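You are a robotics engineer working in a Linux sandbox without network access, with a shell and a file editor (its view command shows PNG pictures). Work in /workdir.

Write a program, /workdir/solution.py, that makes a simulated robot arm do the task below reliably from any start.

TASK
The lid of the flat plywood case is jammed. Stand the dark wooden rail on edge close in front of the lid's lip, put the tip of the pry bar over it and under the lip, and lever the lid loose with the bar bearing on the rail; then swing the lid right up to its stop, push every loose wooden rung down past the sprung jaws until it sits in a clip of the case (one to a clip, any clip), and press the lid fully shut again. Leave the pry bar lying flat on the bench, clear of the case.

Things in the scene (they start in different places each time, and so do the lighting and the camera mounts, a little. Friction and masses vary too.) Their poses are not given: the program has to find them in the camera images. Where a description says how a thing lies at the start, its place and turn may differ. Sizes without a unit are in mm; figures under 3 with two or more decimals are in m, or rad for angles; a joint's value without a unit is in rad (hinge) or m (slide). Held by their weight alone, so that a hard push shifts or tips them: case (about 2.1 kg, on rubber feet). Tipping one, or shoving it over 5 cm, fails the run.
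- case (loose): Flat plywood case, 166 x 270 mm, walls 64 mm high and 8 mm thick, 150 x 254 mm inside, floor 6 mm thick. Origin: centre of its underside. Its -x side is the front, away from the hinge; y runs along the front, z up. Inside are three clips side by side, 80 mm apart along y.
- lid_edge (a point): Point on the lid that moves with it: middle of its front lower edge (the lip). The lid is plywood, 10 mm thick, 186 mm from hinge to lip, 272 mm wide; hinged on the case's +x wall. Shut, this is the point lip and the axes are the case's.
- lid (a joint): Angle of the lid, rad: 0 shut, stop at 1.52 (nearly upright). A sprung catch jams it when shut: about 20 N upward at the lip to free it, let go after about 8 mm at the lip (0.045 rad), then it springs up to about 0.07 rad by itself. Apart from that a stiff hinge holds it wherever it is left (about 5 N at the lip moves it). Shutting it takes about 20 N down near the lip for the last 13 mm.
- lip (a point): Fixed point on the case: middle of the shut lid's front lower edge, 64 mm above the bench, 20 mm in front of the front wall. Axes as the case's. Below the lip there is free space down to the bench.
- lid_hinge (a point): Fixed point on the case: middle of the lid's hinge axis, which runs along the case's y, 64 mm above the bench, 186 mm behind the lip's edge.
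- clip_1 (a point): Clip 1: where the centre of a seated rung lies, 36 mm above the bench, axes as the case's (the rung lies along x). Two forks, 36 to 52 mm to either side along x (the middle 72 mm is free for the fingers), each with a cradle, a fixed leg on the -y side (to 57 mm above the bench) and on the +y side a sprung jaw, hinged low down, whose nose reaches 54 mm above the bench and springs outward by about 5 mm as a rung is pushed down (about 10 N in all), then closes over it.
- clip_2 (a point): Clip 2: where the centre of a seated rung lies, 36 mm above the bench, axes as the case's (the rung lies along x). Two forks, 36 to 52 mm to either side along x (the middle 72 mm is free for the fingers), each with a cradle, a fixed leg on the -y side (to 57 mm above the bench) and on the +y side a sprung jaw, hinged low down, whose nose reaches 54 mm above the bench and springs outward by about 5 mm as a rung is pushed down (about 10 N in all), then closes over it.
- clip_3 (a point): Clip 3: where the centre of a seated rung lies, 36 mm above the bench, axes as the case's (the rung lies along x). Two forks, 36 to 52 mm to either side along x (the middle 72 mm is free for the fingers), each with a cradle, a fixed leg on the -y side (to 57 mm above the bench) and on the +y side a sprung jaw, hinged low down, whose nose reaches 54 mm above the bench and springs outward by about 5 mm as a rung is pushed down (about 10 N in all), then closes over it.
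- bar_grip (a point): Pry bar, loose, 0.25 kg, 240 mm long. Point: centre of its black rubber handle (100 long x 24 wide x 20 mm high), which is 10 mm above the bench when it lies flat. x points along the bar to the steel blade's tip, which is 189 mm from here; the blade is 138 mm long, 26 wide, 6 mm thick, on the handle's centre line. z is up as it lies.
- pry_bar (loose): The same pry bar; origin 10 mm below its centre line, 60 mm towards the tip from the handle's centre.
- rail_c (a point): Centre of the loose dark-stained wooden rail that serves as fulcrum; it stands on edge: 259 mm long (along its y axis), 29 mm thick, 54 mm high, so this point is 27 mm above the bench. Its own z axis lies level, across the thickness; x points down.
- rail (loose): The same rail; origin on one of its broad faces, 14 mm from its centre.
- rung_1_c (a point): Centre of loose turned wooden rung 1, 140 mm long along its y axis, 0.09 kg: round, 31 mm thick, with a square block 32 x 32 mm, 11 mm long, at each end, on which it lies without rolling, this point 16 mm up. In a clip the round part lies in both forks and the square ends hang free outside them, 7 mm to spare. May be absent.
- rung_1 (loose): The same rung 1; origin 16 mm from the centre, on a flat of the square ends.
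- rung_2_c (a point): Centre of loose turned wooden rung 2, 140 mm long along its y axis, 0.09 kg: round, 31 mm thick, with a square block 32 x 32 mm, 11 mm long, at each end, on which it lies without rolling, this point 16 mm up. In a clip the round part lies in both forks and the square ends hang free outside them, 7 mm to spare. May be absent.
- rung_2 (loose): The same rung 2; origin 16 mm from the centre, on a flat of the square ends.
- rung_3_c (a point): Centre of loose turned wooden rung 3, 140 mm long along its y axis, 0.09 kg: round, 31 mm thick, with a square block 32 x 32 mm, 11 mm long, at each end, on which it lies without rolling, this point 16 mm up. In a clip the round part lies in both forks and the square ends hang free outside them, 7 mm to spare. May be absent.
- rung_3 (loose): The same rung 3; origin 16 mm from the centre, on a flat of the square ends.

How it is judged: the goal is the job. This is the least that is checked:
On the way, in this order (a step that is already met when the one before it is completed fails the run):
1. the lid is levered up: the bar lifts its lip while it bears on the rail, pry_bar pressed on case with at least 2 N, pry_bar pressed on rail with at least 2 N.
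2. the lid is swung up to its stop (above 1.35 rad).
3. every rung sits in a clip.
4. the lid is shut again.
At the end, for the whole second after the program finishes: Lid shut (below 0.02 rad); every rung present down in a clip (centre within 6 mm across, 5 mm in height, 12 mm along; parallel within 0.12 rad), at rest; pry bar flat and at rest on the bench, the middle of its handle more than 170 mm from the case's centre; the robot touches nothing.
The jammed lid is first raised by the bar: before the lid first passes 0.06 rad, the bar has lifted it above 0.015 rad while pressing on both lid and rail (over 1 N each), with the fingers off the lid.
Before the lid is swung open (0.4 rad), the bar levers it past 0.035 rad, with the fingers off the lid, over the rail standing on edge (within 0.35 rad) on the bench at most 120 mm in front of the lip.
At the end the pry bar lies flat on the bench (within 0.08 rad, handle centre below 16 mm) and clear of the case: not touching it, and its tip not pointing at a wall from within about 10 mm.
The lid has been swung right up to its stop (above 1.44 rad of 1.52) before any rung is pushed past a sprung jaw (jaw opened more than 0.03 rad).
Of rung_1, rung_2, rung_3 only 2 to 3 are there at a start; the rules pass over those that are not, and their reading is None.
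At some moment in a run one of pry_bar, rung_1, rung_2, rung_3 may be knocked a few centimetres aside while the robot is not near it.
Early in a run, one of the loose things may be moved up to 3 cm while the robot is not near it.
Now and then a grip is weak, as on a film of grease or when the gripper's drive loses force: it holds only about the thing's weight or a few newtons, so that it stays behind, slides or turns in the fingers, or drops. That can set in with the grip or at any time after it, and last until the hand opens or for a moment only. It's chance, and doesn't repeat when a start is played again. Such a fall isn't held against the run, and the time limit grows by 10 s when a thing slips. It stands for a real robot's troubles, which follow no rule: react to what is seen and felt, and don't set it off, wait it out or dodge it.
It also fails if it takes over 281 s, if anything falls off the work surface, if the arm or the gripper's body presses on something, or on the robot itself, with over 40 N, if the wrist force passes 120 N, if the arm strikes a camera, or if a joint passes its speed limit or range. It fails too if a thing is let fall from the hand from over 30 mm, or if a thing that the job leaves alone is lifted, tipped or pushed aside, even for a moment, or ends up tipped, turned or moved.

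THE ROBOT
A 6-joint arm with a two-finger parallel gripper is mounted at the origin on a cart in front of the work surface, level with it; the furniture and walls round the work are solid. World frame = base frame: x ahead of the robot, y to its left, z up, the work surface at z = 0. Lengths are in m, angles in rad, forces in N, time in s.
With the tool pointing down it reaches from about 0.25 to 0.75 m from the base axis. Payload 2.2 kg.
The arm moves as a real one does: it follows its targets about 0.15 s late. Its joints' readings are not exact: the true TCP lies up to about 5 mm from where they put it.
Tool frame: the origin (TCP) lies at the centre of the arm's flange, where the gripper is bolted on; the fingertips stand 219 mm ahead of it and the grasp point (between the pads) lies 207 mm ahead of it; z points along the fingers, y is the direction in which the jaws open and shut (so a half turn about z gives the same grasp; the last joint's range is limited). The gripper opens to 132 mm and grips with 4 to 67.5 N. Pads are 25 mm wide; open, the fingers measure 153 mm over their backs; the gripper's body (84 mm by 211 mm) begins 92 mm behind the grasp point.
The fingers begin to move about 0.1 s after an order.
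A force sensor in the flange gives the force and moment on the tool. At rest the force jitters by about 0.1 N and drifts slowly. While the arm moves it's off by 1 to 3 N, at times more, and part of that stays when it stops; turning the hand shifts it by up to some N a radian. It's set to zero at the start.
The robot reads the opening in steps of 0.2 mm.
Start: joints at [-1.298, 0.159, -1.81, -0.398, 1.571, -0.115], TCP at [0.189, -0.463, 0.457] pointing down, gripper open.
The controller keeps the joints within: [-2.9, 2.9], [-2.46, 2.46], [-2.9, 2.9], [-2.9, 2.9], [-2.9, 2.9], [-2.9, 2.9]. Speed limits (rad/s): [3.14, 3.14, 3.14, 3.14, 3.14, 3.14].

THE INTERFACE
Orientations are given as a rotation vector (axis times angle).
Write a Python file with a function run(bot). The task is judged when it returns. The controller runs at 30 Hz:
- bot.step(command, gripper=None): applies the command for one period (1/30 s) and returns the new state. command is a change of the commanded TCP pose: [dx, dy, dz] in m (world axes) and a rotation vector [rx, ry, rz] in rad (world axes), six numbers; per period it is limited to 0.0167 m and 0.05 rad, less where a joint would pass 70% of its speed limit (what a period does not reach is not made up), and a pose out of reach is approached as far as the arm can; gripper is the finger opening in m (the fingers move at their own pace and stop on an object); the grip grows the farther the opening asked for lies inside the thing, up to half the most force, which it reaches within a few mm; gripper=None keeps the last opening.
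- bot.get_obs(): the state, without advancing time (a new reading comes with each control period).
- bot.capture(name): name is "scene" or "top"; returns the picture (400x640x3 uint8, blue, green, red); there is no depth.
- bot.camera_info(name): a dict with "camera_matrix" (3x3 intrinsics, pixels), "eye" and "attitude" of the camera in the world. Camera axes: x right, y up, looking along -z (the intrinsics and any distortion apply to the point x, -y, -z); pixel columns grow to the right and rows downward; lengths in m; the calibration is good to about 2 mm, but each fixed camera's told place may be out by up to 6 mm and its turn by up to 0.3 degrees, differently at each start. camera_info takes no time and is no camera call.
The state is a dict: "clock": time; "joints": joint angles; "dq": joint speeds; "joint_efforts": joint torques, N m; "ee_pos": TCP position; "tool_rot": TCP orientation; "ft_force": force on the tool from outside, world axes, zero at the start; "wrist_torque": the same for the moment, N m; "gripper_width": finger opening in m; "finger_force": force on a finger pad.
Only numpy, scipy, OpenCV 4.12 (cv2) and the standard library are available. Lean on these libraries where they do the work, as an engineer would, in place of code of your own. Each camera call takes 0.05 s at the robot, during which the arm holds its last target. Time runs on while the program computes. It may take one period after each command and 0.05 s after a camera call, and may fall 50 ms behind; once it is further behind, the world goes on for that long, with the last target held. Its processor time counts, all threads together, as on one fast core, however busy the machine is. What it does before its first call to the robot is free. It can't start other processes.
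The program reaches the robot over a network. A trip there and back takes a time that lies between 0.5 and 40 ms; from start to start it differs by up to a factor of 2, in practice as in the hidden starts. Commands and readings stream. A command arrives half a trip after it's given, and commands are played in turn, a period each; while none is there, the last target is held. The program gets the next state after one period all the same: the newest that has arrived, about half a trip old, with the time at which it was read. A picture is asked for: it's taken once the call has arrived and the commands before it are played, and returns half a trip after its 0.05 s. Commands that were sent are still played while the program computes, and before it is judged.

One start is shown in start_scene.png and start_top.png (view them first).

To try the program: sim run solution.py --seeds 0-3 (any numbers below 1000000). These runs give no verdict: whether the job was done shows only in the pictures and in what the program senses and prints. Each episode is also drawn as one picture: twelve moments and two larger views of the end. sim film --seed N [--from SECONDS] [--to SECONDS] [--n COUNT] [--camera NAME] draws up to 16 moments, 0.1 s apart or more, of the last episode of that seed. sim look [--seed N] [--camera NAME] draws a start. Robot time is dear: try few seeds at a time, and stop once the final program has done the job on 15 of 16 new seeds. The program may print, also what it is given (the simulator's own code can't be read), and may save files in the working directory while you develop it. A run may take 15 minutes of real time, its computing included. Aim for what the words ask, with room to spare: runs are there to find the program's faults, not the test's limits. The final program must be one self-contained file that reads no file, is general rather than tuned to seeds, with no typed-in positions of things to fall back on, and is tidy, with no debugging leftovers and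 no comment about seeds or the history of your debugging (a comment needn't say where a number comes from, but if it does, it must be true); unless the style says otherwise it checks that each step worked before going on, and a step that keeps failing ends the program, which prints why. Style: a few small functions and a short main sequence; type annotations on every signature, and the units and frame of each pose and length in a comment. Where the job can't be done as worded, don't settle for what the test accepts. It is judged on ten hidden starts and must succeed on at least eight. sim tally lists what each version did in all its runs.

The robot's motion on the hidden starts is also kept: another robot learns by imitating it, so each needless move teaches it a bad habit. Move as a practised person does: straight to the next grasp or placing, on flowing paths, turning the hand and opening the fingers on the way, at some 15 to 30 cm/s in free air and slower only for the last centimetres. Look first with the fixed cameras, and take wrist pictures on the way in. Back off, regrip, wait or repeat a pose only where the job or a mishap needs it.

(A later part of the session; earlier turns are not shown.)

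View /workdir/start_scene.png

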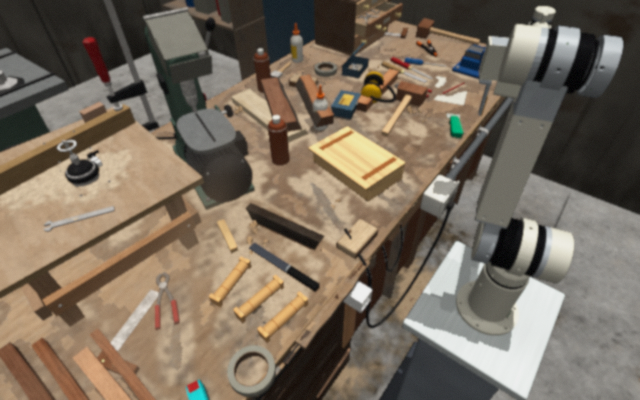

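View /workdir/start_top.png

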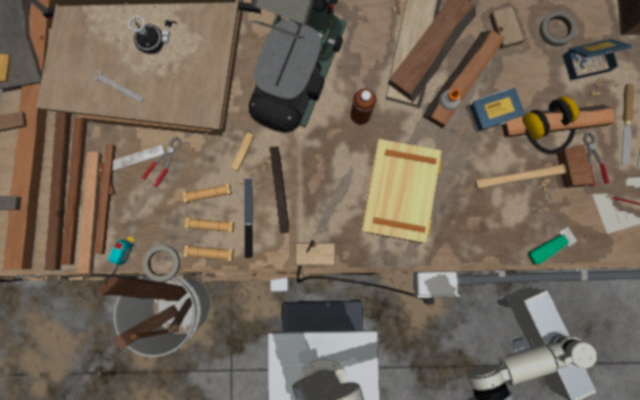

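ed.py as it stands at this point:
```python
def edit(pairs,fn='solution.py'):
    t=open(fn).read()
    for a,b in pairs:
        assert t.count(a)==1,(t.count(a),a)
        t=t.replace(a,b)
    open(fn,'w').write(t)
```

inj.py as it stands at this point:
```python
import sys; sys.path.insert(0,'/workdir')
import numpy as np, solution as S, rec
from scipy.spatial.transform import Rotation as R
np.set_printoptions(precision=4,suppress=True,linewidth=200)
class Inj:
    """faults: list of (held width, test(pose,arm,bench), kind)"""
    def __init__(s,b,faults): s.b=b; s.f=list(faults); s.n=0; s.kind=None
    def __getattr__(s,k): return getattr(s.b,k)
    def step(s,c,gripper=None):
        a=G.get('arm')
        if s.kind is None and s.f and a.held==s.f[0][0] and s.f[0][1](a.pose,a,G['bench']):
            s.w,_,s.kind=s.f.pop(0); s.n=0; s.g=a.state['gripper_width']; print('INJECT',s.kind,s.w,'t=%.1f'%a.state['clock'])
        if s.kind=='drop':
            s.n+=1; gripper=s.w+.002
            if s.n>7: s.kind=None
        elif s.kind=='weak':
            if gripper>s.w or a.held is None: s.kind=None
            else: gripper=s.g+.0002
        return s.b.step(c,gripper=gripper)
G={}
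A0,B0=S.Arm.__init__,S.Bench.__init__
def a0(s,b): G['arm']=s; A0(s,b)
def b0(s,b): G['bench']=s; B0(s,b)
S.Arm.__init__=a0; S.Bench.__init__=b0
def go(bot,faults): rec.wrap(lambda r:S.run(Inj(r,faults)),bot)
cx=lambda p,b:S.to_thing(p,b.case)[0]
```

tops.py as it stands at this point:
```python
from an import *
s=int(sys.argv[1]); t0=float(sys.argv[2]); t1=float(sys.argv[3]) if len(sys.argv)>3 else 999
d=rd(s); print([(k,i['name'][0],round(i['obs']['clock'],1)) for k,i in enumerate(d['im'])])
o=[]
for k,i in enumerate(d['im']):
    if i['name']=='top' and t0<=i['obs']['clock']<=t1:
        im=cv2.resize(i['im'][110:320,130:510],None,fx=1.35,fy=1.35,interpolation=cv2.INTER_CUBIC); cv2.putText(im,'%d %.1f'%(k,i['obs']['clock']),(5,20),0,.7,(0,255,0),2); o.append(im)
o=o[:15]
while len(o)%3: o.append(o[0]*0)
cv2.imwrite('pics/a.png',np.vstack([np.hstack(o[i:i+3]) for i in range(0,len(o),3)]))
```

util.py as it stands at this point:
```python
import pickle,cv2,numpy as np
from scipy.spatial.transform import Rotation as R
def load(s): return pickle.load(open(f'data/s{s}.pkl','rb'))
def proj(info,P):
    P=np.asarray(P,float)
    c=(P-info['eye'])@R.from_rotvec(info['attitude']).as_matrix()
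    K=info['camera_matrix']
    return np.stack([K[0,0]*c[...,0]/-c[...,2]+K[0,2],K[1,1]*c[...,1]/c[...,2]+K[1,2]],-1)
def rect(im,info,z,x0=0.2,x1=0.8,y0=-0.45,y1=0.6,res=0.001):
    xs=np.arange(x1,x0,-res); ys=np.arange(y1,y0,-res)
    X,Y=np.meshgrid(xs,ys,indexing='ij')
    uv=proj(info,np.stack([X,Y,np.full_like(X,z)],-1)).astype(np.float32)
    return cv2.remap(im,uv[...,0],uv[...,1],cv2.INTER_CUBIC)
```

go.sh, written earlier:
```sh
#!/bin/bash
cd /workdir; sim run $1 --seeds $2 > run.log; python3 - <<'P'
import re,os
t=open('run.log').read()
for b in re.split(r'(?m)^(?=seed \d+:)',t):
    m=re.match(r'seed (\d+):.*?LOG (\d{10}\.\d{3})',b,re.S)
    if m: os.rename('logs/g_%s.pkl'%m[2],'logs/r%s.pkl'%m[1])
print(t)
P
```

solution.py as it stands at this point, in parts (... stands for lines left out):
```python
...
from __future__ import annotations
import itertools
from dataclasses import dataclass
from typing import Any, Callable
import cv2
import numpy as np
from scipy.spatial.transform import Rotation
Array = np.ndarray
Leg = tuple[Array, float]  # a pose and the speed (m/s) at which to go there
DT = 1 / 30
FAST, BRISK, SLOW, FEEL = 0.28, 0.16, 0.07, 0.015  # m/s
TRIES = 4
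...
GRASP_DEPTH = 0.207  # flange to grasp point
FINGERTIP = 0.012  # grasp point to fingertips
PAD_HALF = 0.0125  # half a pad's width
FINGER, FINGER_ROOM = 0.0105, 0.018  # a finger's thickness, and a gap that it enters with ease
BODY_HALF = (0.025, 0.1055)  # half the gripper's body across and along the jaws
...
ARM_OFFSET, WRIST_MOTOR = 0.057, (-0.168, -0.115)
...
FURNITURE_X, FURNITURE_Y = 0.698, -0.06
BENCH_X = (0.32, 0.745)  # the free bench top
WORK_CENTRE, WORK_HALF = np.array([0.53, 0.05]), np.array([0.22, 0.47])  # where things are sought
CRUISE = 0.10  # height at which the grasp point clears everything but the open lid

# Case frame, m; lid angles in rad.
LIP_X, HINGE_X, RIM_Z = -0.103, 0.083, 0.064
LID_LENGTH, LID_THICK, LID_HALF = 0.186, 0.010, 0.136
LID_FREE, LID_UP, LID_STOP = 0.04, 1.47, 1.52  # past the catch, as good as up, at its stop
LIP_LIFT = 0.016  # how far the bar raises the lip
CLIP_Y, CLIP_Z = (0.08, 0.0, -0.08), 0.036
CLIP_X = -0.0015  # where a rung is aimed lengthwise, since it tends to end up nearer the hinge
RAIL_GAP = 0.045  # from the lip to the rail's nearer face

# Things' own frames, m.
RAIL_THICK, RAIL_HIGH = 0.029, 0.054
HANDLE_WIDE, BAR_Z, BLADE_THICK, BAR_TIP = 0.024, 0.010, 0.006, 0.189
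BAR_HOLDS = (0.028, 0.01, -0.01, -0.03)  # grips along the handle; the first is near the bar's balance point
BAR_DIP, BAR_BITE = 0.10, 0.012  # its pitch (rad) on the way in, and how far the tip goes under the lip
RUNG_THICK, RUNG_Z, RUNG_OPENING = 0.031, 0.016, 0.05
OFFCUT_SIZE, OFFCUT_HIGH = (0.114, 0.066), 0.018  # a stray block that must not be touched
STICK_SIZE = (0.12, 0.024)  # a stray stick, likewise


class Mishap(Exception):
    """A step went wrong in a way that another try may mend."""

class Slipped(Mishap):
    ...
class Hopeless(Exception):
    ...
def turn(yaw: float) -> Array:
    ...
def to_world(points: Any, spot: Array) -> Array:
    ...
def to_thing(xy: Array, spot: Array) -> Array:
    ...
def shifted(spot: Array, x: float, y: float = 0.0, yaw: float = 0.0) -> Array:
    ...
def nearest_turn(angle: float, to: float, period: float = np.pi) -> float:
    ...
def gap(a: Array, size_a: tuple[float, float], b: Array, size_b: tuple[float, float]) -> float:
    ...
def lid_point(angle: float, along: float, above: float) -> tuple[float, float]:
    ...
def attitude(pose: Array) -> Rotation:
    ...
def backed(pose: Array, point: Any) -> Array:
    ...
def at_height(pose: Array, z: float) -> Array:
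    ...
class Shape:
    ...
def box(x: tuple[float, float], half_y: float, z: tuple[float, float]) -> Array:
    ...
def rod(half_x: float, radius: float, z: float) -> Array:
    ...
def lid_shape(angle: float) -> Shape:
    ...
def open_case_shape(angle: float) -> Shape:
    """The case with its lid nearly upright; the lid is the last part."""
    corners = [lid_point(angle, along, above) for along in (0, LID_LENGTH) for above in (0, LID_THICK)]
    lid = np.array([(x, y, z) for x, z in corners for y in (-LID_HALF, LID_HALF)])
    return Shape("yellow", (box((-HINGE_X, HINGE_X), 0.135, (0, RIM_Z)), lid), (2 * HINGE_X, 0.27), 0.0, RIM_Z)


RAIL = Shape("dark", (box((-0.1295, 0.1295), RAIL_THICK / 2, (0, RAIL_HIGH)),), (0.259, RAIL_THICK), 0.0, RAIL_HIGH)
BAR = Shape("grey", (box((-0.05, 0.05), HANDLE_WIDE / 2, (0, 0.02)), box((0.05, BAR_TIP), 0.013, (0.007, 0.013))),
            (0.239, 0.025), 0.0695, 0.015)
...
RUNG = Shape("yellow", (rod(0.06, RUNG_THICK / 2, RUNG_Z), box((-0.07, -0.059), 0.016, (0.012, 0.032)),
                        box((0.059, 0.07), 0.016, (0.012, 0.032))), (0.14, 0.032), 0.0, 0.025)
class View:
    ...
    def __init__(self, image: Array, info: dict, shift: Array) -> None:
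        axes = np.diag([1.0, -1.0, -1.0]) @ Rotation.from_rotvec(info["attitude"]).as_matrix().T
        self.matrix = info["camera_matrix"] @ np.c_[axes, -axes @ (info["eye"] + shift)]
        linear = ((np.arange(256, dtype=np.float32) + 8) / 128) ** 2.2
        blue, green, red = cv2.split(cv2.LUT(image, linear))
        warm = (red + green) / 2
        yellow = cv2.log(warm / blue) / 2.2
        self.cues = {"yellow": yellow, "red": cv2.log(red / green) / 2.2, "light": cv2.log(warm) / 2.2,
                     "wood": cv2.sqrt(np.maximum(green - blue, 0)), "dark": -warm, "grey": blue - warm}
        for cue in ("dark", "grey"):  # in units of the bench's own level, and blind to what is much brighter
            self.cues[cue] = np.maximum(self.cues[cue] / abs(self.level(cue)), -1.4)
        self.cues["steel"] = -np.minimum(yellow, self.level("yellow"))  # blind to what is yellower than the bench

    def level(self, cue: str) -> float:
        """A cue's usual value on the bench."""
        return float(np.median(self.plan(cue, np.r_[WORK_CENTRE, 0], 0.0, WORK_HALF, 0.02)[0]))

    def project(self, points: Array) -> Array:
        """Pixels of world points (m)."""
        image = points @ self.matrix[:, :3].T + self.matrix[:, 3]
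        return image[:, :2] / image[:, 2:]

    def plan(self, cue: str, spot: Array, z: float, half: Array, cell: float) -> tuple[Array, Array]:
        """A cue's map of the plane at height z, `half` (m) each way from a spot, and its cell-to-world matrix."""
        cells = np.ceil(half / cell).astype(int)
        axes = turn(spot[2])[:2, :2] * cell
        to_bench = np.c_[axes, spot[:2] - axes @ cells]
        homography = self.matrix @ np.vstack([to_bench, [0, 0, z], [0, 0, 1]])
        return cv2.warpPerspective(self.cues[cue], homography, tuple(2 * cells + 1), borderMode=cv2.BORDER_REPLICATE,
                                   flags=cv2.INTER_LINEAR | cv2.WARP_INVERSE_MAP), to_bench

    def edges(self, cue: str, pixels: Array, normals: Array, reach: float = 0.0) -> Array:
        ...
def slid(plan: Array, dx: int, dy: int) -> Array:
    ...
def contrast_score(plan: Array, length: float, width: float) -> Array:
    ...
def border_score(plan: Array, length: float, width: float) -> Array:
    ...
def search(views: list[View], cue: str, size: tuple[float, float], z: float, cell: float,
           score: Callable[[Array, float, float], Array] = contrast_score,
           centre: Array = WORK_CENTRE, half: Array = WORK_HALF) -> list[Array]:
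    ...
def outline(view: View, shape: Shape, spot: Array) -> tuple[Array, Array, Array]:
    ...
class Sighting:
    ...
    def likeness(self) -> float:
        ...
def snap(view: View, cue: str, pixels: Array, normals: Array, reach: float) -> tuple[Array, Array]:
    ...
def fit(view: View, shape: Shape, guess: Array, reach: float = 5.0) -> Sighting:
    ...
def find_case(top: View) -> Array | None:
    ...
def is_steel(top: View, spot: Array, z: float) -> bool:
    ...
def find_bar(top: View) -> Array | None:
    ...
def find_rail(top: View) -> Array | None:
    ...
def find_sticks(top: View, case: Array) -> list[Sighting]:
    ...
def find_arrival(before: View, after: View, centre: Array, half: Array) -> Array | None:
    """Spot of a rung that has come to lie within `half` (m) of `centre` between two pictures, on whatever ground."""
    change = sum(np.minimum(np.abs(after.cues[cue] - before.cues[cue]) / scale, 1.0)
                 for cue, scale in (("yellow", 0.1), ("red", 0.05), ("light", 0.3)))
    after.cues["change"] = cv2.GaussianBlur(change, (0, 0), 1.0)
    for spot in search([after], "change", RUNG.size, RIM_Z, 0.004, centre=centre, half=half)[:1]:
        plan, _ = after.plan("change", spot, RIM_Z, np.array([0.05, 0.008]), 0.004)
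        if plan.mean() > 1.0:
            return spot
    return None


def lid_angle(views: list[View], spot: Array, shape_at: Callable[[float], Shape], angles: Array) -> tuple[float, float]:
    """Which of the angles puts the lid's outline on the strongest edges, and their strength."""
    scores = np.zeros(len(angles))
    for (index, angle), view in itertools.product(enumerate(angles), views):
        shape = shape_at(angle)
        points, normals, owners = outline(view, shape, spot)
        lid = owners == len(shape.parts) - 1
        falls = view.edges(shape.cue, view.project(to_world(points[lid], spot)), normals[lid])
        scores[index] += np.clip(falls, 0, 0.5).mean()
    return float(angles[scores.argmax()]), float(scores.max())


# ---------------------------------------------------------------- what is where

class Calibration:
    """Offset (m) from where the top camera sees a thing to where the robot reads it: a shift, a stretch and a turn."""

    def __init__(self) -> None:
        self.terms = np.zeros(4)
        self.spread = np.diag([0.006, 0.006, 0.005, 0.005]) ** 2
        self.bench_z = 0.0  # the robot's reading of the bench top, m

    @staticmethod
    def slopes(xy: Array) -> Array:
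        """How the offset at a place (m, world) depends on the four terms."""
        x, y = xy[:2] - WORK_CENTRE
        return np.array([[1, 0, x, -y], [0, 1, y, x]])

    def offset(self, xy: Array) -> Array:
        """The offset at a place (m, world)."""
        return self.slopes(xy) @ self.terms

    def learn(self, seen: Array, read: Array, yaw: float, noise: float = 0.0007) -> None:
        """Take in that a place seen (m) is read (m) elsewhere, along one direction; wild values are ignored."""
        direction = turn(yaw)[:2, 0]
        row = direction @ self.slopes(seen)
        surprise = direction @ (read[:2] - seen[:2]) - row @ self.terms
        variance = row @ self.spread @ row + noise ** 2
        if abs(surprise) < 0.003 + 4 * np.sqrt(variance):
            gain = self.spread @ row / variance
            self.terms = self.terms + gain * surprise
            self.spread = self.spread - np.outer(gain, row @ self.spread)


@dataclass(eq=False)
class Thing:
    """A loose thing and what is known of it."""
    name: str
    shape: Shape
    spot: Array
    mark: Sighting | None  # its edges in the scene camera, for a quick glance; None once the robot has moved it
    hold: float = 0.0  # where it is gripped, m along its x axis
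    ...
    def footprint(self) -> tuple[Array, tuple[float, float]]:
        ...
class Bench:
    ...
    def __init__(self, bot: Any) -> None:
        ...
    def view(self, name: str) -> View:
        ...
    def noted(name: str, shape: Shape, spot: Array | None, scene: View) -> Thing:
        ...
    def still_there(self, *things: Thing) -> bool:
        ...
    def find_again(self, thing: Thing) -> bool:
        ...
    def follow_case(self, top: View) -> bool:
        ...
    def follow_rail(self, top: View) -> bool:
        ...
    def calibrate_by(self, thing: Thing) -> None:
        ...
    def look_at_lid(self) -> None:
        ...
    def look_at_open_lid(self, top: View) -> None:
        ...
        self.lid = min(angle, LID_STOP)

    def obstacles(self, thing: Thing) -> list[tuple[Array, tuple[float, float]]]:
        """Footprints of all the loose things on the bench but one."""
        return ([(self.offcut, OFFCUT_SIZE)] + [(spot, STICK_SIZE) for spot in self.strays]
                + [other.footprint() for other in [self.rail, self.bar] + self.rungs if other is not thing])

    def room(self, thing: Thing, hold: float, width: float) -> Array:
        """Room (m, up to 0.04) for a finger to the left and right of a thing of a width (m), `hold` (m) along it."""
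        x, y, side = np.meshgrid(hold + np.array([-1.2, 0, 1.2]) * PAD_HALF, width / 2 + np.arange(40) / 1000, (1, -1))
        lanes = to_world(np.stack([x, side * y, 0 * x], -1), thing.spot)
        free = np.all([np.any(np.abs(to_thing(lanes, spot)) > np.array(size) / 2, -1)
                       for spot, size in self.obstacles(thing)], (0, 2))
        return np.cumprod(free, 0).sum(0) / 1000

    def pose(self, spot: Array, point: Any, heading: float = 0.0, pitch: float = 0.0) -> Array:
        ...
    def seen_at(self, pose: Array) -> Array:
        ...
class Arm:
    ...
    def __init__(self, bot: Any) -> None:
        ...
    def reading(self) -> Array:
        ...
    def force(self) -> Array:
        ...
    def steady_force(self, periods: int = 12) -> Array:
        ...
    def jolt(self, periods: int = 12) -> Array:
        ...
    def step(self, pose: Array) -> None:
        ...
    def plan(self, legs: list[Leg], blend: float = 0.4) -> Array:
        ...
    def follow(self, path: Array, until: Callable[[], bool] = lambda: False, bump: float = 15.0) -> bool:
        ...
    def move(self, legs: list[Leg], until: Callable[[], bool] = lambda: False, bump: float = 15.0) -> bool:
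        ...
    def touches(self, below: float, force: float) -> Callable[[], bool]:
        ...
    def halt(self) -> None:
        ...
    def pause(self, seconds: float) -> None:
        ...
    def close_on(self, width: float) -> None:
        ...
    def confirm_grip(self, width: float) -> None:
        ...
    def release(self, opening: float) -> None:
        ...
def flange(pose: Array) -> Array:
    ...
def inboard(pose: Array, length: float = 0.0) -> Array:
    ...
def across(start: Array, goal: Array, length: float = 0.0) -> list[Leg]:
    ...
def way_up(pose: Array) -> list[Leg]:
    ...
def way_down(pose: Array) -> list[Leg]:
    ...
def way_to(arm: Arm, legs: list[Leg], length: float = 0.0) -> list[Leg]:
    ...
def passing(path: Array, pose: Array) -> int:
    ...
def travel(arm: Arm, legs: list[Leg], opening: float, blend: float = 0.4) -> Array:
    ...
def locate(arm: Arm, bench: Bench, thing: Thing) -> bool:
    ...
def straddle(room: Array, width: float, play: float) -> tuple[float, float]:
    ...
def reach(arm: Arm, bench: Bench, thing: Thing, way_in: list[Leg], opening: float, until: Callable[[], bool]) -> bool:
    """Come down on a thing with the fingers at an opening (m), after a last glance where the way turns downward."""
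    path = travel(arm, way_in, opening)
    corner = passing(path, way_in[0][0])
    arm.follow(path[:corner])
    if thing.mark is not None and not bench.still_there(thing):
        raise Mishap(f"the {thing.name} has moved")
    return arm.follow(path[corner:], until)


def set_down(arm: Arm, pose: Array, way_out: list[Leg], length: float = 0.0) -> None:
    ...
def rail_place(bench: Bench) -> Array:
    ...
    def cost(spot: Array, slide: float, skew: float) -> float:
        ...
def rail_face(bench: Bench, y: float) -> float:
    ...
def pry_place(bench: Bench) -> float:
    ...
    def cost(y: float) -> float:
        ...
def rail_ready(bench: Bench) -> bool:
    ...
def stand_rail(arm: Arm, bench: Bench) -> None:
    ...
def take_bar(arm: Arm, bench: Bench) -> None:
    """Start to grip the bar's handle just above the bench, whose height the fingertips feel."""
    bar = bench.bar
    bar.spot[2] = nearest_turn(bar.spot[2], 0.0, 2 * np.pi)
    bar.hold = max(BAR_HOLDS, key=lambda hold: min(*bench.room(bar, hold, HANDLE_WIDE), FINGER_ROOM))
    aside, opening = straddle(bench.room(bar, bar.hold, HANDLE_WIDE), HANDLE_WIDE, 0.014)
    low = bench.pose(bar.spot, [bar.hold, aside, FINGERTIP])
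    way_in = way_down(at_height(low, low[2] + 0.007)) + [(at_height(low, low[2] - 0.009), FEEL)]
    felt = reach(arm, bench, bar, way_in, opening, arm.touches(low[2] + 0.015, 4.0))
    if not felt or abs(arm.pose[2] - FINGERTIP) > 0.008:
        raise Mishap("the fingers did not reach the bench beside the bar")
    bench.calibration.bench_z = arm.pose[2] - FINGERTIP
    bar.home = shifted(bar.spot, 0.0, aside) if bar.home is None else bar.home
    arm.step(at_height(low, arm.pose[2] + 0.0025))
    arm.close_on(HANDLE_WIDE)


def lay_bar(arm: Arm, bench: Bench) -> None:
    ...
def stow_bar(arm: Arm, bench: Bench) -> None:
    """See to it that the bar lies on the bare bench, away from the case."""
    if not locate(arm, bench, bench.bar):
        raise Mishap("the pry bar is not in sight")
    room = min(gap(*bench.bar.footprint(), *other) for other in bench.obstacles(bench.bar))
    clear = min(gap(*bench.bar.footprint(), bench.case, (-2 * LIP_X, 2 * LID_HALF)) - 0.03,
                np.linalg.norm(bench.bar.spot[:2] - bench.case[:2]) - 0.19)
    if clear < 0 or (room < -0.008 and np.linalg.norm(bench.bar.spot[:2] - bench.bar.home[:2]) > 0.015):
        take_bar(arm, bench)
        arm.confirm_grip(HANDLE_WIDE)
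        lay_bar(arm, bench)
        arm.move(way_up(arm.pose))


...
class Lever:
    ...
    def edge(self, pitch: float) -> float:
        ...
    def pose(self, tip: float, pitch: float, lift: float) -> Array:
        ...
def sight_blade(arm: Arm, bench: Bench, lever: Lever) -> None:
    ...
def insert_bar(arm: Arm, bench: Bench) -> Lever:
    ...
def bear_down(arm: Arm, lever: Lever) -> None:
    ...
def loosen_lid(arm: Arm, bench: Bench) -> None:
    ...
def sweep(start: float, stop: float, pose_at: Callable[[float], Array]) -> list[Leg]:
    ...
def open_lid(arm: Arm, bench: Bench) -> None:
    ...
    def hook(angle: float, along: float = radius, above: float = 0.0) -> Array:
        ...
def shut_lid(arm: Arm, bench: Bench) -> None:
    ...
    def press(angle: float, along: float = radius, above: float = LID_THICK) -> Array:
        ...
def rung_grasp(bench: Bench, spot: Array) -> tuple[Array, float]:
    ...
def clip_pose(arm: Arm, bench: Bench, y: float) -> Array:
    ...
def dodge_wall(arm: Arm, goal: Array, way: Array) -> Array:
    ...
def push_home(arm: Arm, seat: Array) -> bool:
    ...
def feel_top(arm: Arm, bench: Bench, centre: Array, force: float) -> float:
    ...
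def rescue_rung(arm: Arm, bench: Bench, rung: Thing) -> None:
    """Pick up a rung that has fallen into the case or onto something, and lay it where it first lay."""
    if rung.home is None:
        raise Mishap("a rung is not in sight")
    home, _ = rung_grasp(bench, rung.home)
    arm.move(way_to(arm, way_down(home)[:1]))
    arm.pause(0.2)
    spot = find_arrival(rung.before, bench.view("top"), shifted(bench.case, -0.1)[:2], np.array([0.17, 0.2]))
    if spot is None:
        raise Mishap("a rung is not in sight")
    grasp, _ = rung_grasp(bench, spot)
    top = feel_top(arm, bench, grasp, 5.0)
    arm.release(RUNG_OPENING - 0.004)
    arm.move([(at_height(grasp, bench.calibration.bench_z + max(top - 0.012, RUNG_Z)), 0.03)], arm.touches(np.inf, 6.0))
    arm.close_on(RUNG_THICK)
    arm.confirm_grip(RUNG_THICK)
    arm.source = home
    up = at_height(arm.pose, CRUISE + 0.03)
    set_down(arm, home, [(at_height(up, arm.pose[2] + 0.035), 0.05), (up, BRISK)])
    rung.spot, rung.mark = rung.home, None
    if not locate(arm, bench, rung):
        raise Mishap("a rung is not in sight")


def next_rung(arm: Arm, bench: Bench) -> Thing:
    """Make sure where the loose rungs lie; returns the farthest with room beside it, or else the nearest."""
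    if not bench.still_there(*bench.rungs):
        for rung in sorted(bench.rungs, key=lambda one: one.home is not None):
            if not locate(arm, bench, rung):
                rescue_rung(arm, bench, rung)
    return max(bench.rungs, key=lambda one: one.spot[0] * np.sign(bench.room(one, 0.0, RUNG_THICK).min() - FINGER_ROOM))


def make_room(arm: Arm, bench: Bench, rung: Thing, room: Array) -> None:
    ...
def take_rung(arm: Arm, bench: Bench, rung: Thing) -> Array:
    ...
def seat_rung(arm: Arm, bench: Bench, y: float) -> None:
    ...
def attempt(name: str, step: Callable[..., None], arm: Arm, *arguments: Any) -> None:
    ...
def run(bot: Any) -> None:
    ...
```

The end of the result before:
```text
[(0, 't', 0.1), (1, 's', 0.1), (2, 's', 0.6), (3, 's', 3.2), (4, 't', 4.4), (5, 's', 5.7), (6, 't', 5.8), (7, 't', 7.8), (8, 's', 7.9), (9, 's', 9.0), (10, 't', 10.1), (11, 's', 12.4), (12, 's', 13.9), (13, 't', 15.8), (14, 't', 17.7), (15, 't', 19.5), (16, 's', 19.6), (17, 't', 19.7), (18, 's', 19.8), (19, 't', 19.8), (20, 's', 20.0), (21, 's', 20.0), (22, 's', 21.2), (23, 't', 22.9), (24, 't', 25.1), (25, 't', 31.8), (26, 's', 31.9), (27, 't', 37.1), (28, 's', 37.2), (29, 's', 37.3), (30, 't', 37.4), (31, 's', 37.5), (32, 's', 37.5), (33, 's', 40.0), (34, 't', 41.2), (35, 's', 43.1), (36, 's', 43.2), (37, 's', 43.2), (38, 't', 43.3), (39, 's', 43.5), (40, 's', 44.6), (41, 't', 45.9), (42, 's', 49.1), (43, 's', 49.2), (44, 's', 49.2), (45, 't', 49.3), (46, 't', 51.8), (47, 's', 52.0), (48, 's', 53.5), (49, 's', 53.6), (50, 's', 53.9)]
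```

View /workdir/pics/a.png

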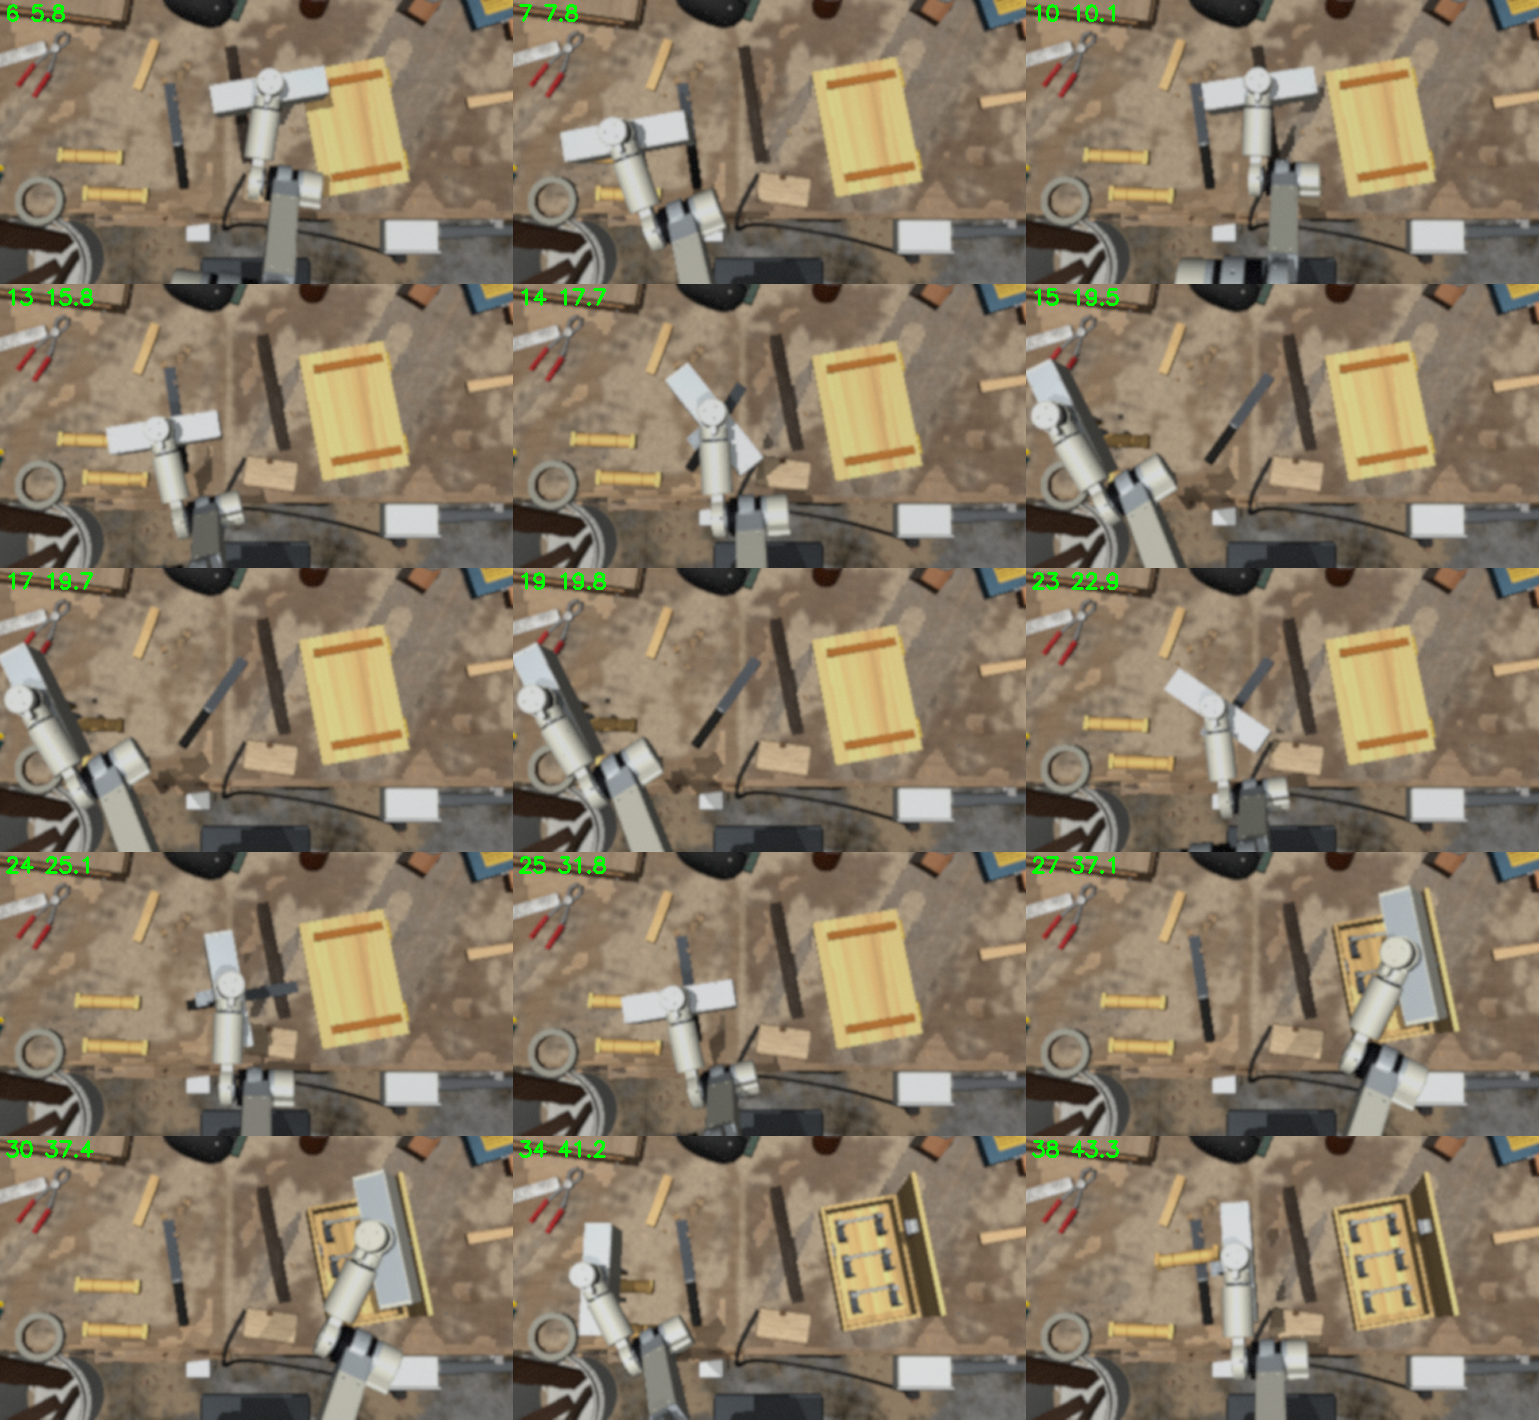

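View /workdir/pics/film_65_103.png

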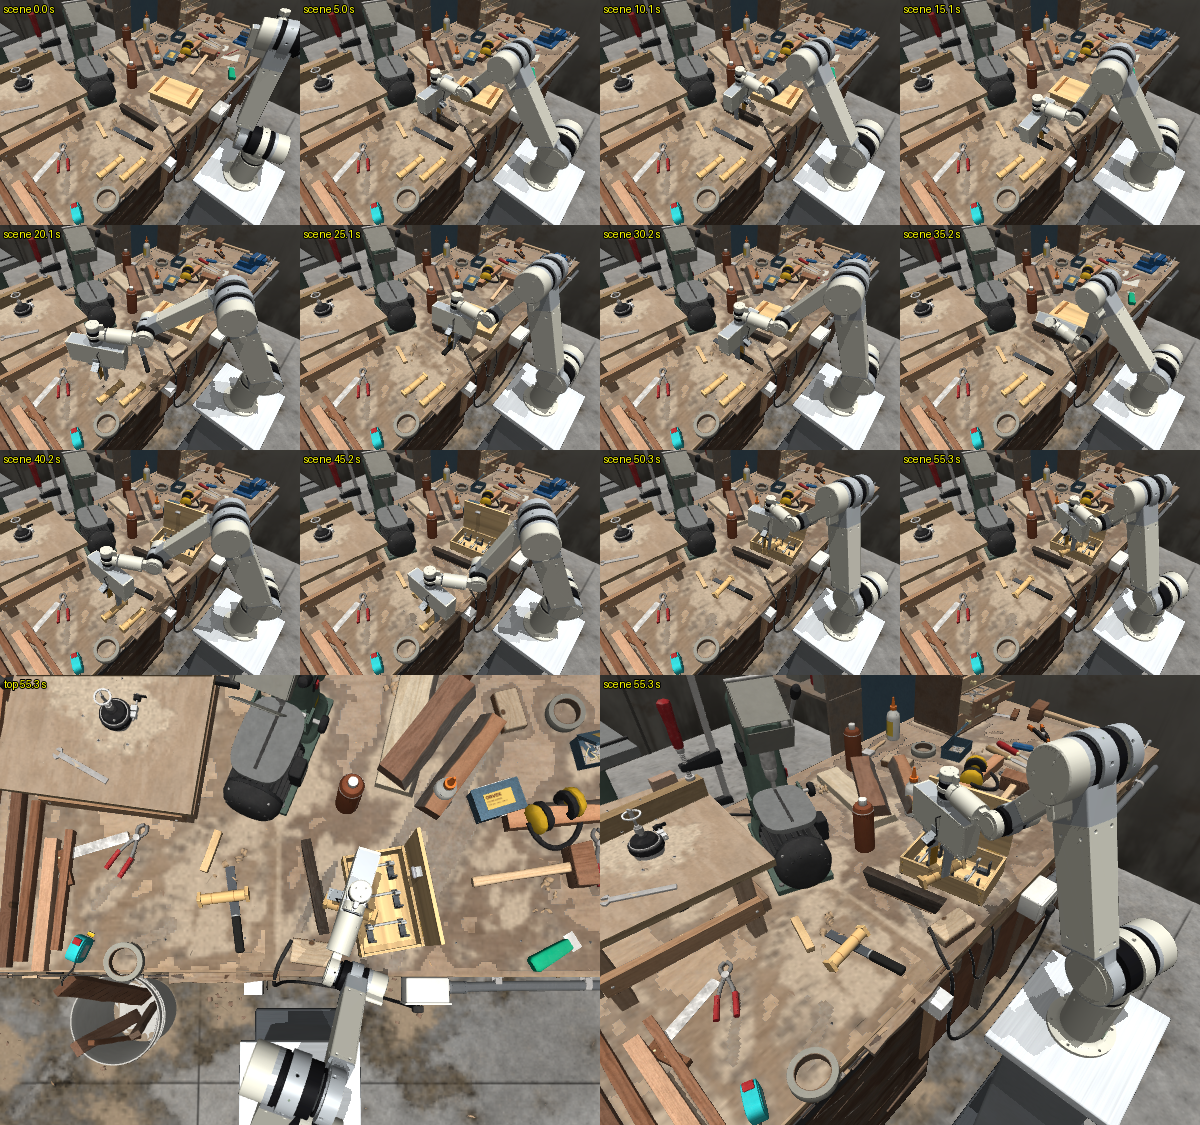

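```bash
cd /workdir && python3 - <<'E'
from ed import edit
edit([
("TRIES = 4","TRIES = 6"),
("""        self.matrix = info["camera_matrix"] @ np.c_[axes, -axes @ (info["eye"] + shift)]
""","""        self.eye = info["eye"] + shift
        self.matrix = info["camera_matrix"] @ np.c_[axes, -axes @ self.eye]
"""),
("""    def plan(self, cue: str, spot: Array, z: float,""","""    def at_level(self, spot: Array, assumed: float, z: float) -> Array:
        \"\"\"The true spot of a thing at height z (m) that was found as if it lay at an assumed height (m).\"\"\"
        return np.r_[spot[:2] + (spot[:2] - self.eye[:2]) * (assumed - z) / (self.eye[2] - assumed), spot[2]]

    def plan(self, cue: str, spot: Array, z: float,"""),
("def level(self, cue: str)","def usual(self, cue: str)"),("abs(self.level(cue))","abs(self.usual(cue))"),('self.level("yellow")','self.usual("yellow")'),
("""    for spot in search([after], "change", RUNG.size, RIM_Z, 0.004, centre=centre, half=half)[:1]:
        plan, _ = after.plan("change", spot, RIM_Z, np.array([0.05, 0.008]), 0.004)""",
"""    for spot in search([after], "change", RUNG.size, FALLEN_Z, 0.004, centre=centre, half=half)[:1]:
        plan, _ = after.plan("change", spot, FALLEN_Z, np.array([0.05, 0.008]), 0.004)"""),
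("OFFCUT_SIZE, OFFCUT_HIGH =","FALLEN_Z = 0.055  # the height first assumed for a rung that has fallen onto something\nOFFCUT_SIZE, OFFCUT_HIGH ="),
("""    spot = find_arrival(rung.before, bench.view("top"), shifted(bench.case, -0.1)[:2], np.array([0.17, 0.2]))
""","""    view, right, left = bench.view("top"), bench.case[1] - HINGE_X, rung.home[1] - 0.09
    spot = find_arrival(rung.before, view, np.r_[WORK_CENTRE[0], (left + right) / 2], np.r_[0.18, (left - right) / 2])
"""),
("""    grasp, _ = rung_grasp(bench, spot)
    top = feel_top(arm, bench, grasp, 5.0)
    arm.release(RUNG_OPENING - 0.004)
    arm.move([(at_height(grasp, bench.calibration.bench_z + max(top - 0.012, RUNG_Z)), 0.03)], arm.touches(np.inf, 6.0))
""","""    top = feel_top(arm, bench, rung_grasp(bench, spot)[0], 4.0)
    grasp, _ = rung_grasp(bench, view.at_level(spot, FALLEN_Z, top - 0.01))
    arm.release(RUNG_OPENING)
    arm.move([(at_height(grasp, arm.pose[2]), SLOW), (at_height(grasp, grasp[2] + max(top - 0.029, 0)), 0.03)],
             arm.touches(np.inf, 6.0))
"""),
("""            if not locate(arm, bench, rung):
                rescue_rung(arm, bench, rung)
""","""            if not locate(arm, bench, rung) or (rung.home is not None and bench.is_propped(rung)):
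                rescue_rung(arm, bench, rung)
"""),
("""    def room(self, thing: Thing, hold""","""    def is_propped(self, thing: Thing) -> bool:
        \"\"\"Whether a thing lies partly on another.\"\"\"
        return any(gap(*thing.footprint(), *other) < -0.008 for other in self.obstacles(thing) + [(self.case, CASE_SIZE)])

    def room(self, thing: Thing, hold"""),
("LID_LENGTH, LID_THICK, LID_HALF = 0.186, 0.010, 0.136\n","LID_LENGTH, LID_THICK, LID_HALF = 0.186, 0.010, 0.136\nCASE_SIZE = (0.166, 0.27)\n"),
("(box((-HINGE_X, HINGE_X), 0.135, (0, RIM_Z)), lid), (2 * HINGE_X, 0.27), 0.0, RIM_Z)","(box((-HINGE_X, HINGE_X), CASE_SIZE[1] / 2, (0, RIM_Z)), lid), CASE_SIZE, 0.0, RIM_Z)"),
("""    room = min(gap(*bench.bar.footprint(), *other) for other in bench.obstacles(bench.bar))
    clear = min(gap(*bench.bar.footprint(), bench.case, (-2 * LIP_X, 2 * LID_HALF)) - 0.03,
                np.linalg.norm(bench.bar.spot[:2] - bench.case[:2]) - 0.19)
    if clear < 0 or (room < -0.008 and np.linalg.norm(bench.bar.spot[:2] - bench.bar.home[:2]) > 0.015):
""","""    bar = bench.bar
    near_case = gap(*bar.footprint(), bench.case, CASE_SIZE) < 0.05 or np.linalg.norm(bar.spot[:2] - bench.case[:2]) < 0.19
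    if near_case or (bench.is_propped(bar) and np.linalg.norm(bar.spot[:2] - bar.home[:2]) > 0.015):
"""),
("""    if thing.mark is not None and not bench.still_there(thing):
        raise""","""    if not thing.strayed and not bench.still_there(thing):
        thing.mark, thing.strayed = None, True
        raise"""),
("""    hold: float = 0.0  # where""","""    strayed: bool = False  # whether a last glance has missed it; such a glance is trusted only once
    hold: float = 0.0  # where"""),
])
E
cat > f1.py <<'E'
import sys; sys.path.insert(0,'/workdir')
from inj import *
def run(bot): go(bot,[(S.HANDLE_WIDE,lambda p,a,b:p[4]>.09 and p[2]<.08 and cx(p,b)>-.258,'drop'),
  (S.RUNG_THICK,lambda p,a,b:p[1]<.2,'drop'),(S.RUNG_THICK,lambda p,a,b:cx(p,b)>-.03,'drop'),(S.RUNG_THICK,lambda p,a,b:cx(p,b)>-.01 and p[2]<.085 and b.rungs[0].mark is not None and a.source[2]<.03,'weak')])
E
./go.sh f1.py 103; python3 tops.py 103 12
```

View /workdir/pics/a.png

```text
seed 103: ran (131.18 s, 2.17 s of it while the program computed)
  peaks (forces smoothed over 0.04 s; joint_speed as a share of its limit): {'wrist_N': 42.41, 'joint_speed': 0.4}
  printed:
    INJECT drop 0.024 t=13.8
    loosening the lid: the thing slipped out of the fingers
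    open 1.5200000000000002 0.09259933978319168
    open 1.5200000000000002 0.10919158160686493
    INJECT drop 0.031 t=49.9
    seating a rung: the thing slipped out of the fingers
    open 1.5200000000000002 0.10677578300237656
    INJECT drop 0.031 t=71.8
    seating a rung: the thing slipped out of the fingers
    seating a rung: the thing slipped out of the fingers
    open 1.5200000000000002 0.1091851219534874
    INJECT weak 0.031 t=107.1
    push -0.005347820996158638 [-0.5327  0.6299 12.2847]
    open 1.5200000000000002 0.107667475938797
    push -2.5493232084117246e-05 [-2.7793  3.5171 15.3945]
    shut -0.00024028897652862702 0.0
    LOG 1799222184.872
seed 103 drawn, picture: /workdir/pics/film_66_103.png
1 run

[(0, 't', 0.1), (1, 's', 0.1), (2, 's', 0.8), (3, 's', 3.4), (4, 't', 4.5), (5, 's', 7.0), (6, 's', 8.5), (7, 't', 10.4), (8, 't', 13.3), (9, 't', 14.3), (10, 't', 16.3), (11, 's', 16.4), (12, 's', 17.5), (13, 't', 24.3), (14, 's', 24.4), (15, 't', 24.5), (16, 's', 24.6), (17, 't', 24.7), (18, 't', 26.4), (19, 's', 26.6), (20, 's', 27.9), (21, 't', 29.6), (22, 't', 32.5), (23, 't', 39.1), (24, 's', 39.2), (25, 't', 44.4), (26, 's', 44.5), (27, 's', 44.6), (28, 't', 44.7), (29, 's', 44.8), (30, 's', 44.9), (31, 's', 47.3), (32, 't', 48.6), (33, 's', 50.4), (34, 's', 50.5), (35, 's', 50.5), (36, 't', 50.6), (37, 's', 50.8), (38, 't', 52.4), (39, 't', 64.0), (40, 't', 66.4), (41, 's', 66.5), (42, 's', 67.9), (43, 't', 69.2), (44, 's', 72.4), (45, 's', 72.5), (46, 's', 72.5), (47, 't', 72.6), (48, 't', 75.1), (49, 't', 76.2), (50, 's', 83.9), (51, 's', 84.0), (52, 's', 84.1), (53, 't', 84.1), (54, 't', 86.4), (55, 't', 87.5), (56, 't', 98.5), (57, 't', 100.8), (58, 's', 101.0), (59, 's', 102.5), (60, 't', 103.7), (61, 's', 114.7), (62, 's', 117.1), (63, 't', 118.3), (64, 't', 129.3), (65, 's', 129.4), (66, 't', 129.5), (67, 's', 129.7)]
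```

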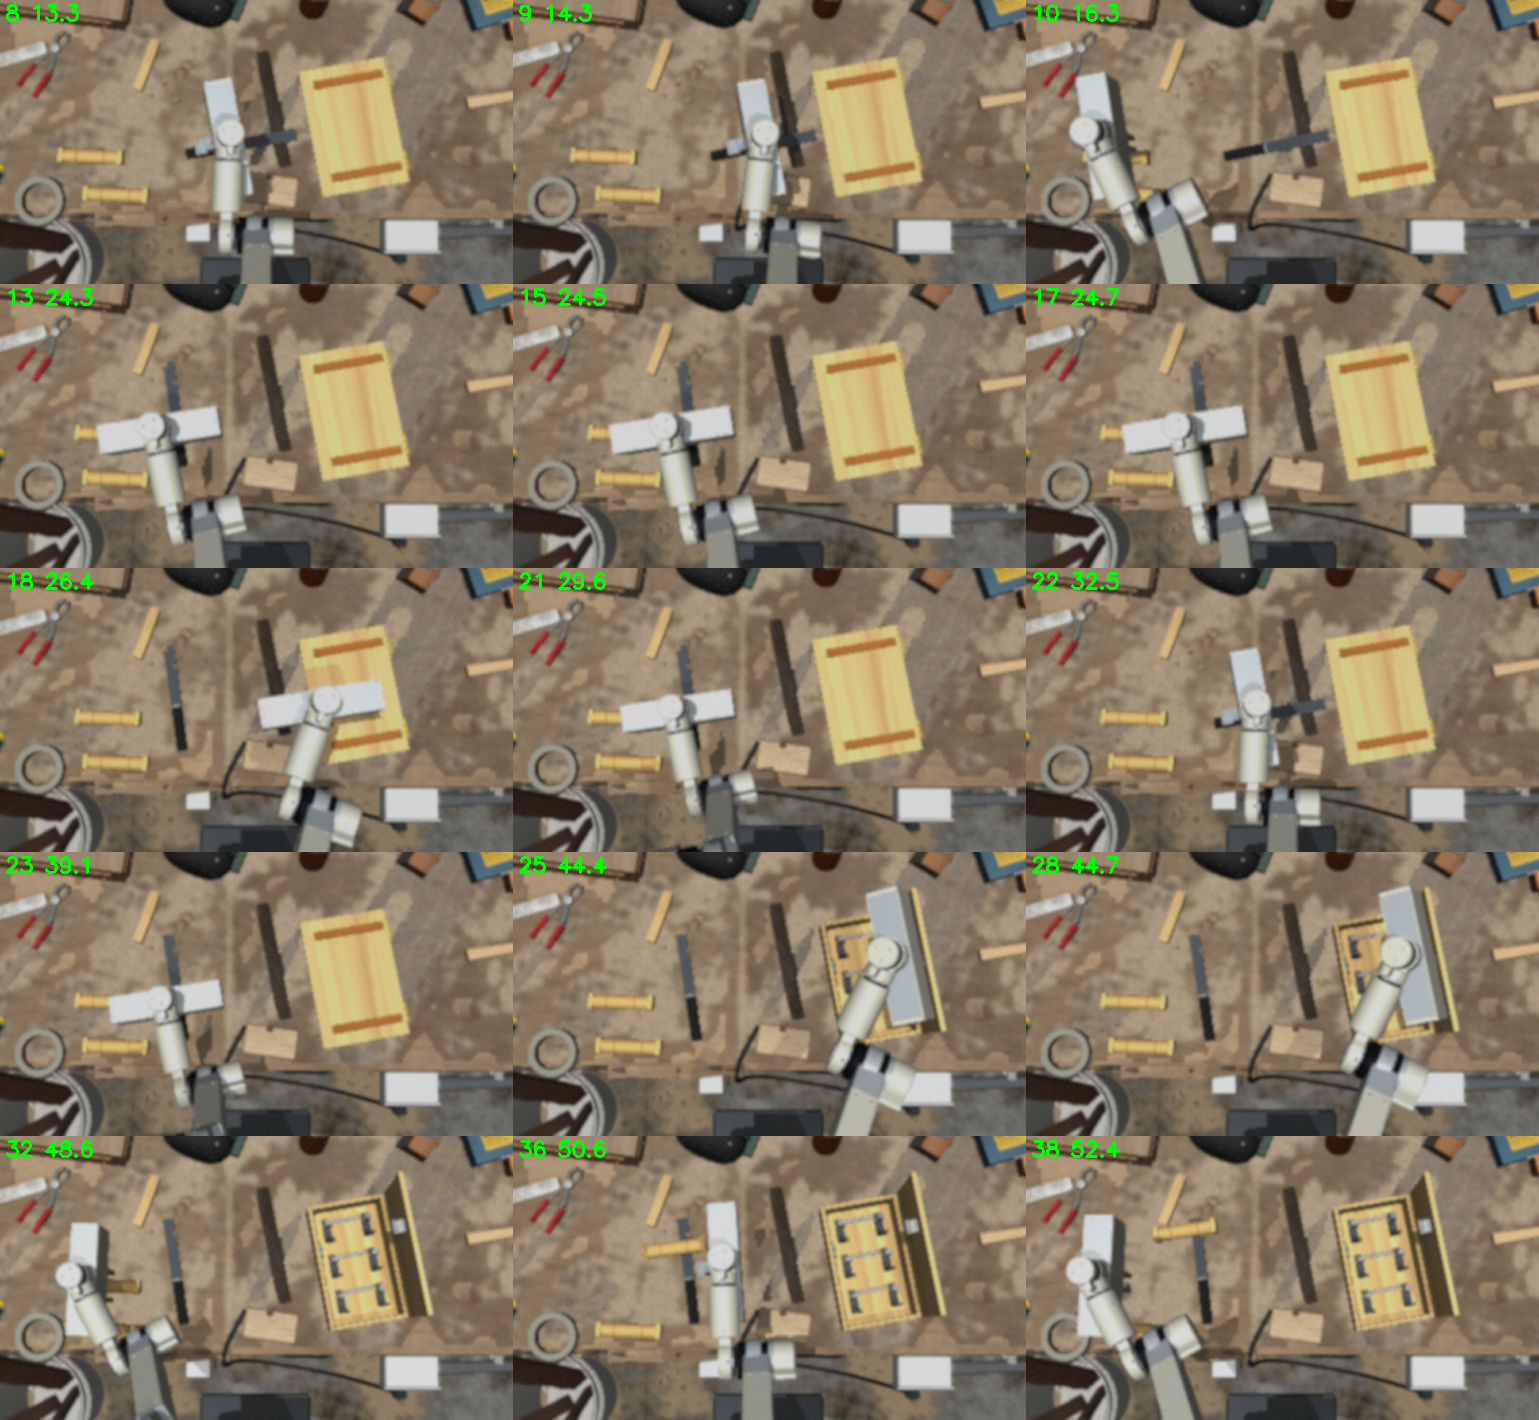

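```bash
cd /workdir && python3 - <<'E'
from util import *
import solution as S
np.set_printoptions(precision=3,suppress=True,linewidth=200)
class B:
    def __init__(s,d): s.d=d
    def capture(s,n): return s.d[n][0]
    def camera_info(s,n): return s.d[n+'_info']
P=[]
for s in range(48):
    b=S.Bench(B(load(s))); o=S.to_thing(b.offcut,b.case); P.append([s,o[0]-S.LIP_X,o[1],S.nearest_turn(b.offcut[2]-b.case[2],0),b.case[0]])
    if s==10:
        print(b.case,b.offcut,b.rail.spot,b.bar.spot); cv2.imwrite('pics/a.png',cv2.resize(load(s)['top'][0][110:320,130:510],None,fx=3,fy=3,interpolation=cv2.INTER_CUBIC))
P=np.array(P); print(P[np.argsort(-P[:,2])][:14])
E
```

View /workdir/pics/a.png

```text
[ 0.558 -0.255 -1.746] [ 0.523 -0.068 -1.484] [0.503 0.039 0.153] [ 0.417  0.173 -0.269]
[[44.    -0.113 -0.054 -0.326  0.51 ]
 [10.    -0.074 -0.067  0.262  0.558]
 [34.    -0.07  -0.086  0.012  0.472]
 [35.    -0.174 -0.087 -0.312  0.564]
 [22.    -0.096 -0.093 -0.071  0.499]
 [32.    -0.157 -0.104  0.524  0.481]
 [ 9.    -0.14  -0.108 -0.223  0.563]
 [14.    -0.076 -0.111 -0.095  0.545]
 [26.    -0.16  -0.111 -0.013  0.524]
 [41.    -0.112 -0.115 -0.077  0.552]
 [ 8.    -0.118 -0.116 -0.055  0.522]
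 [38.    -0.182 -0.119 -0.242  0.554]
 [43.    -0.172 -0.12  -0.086  0.539]
 [ 1.    -0.072 -0.125 -0.225  0.565]]
```

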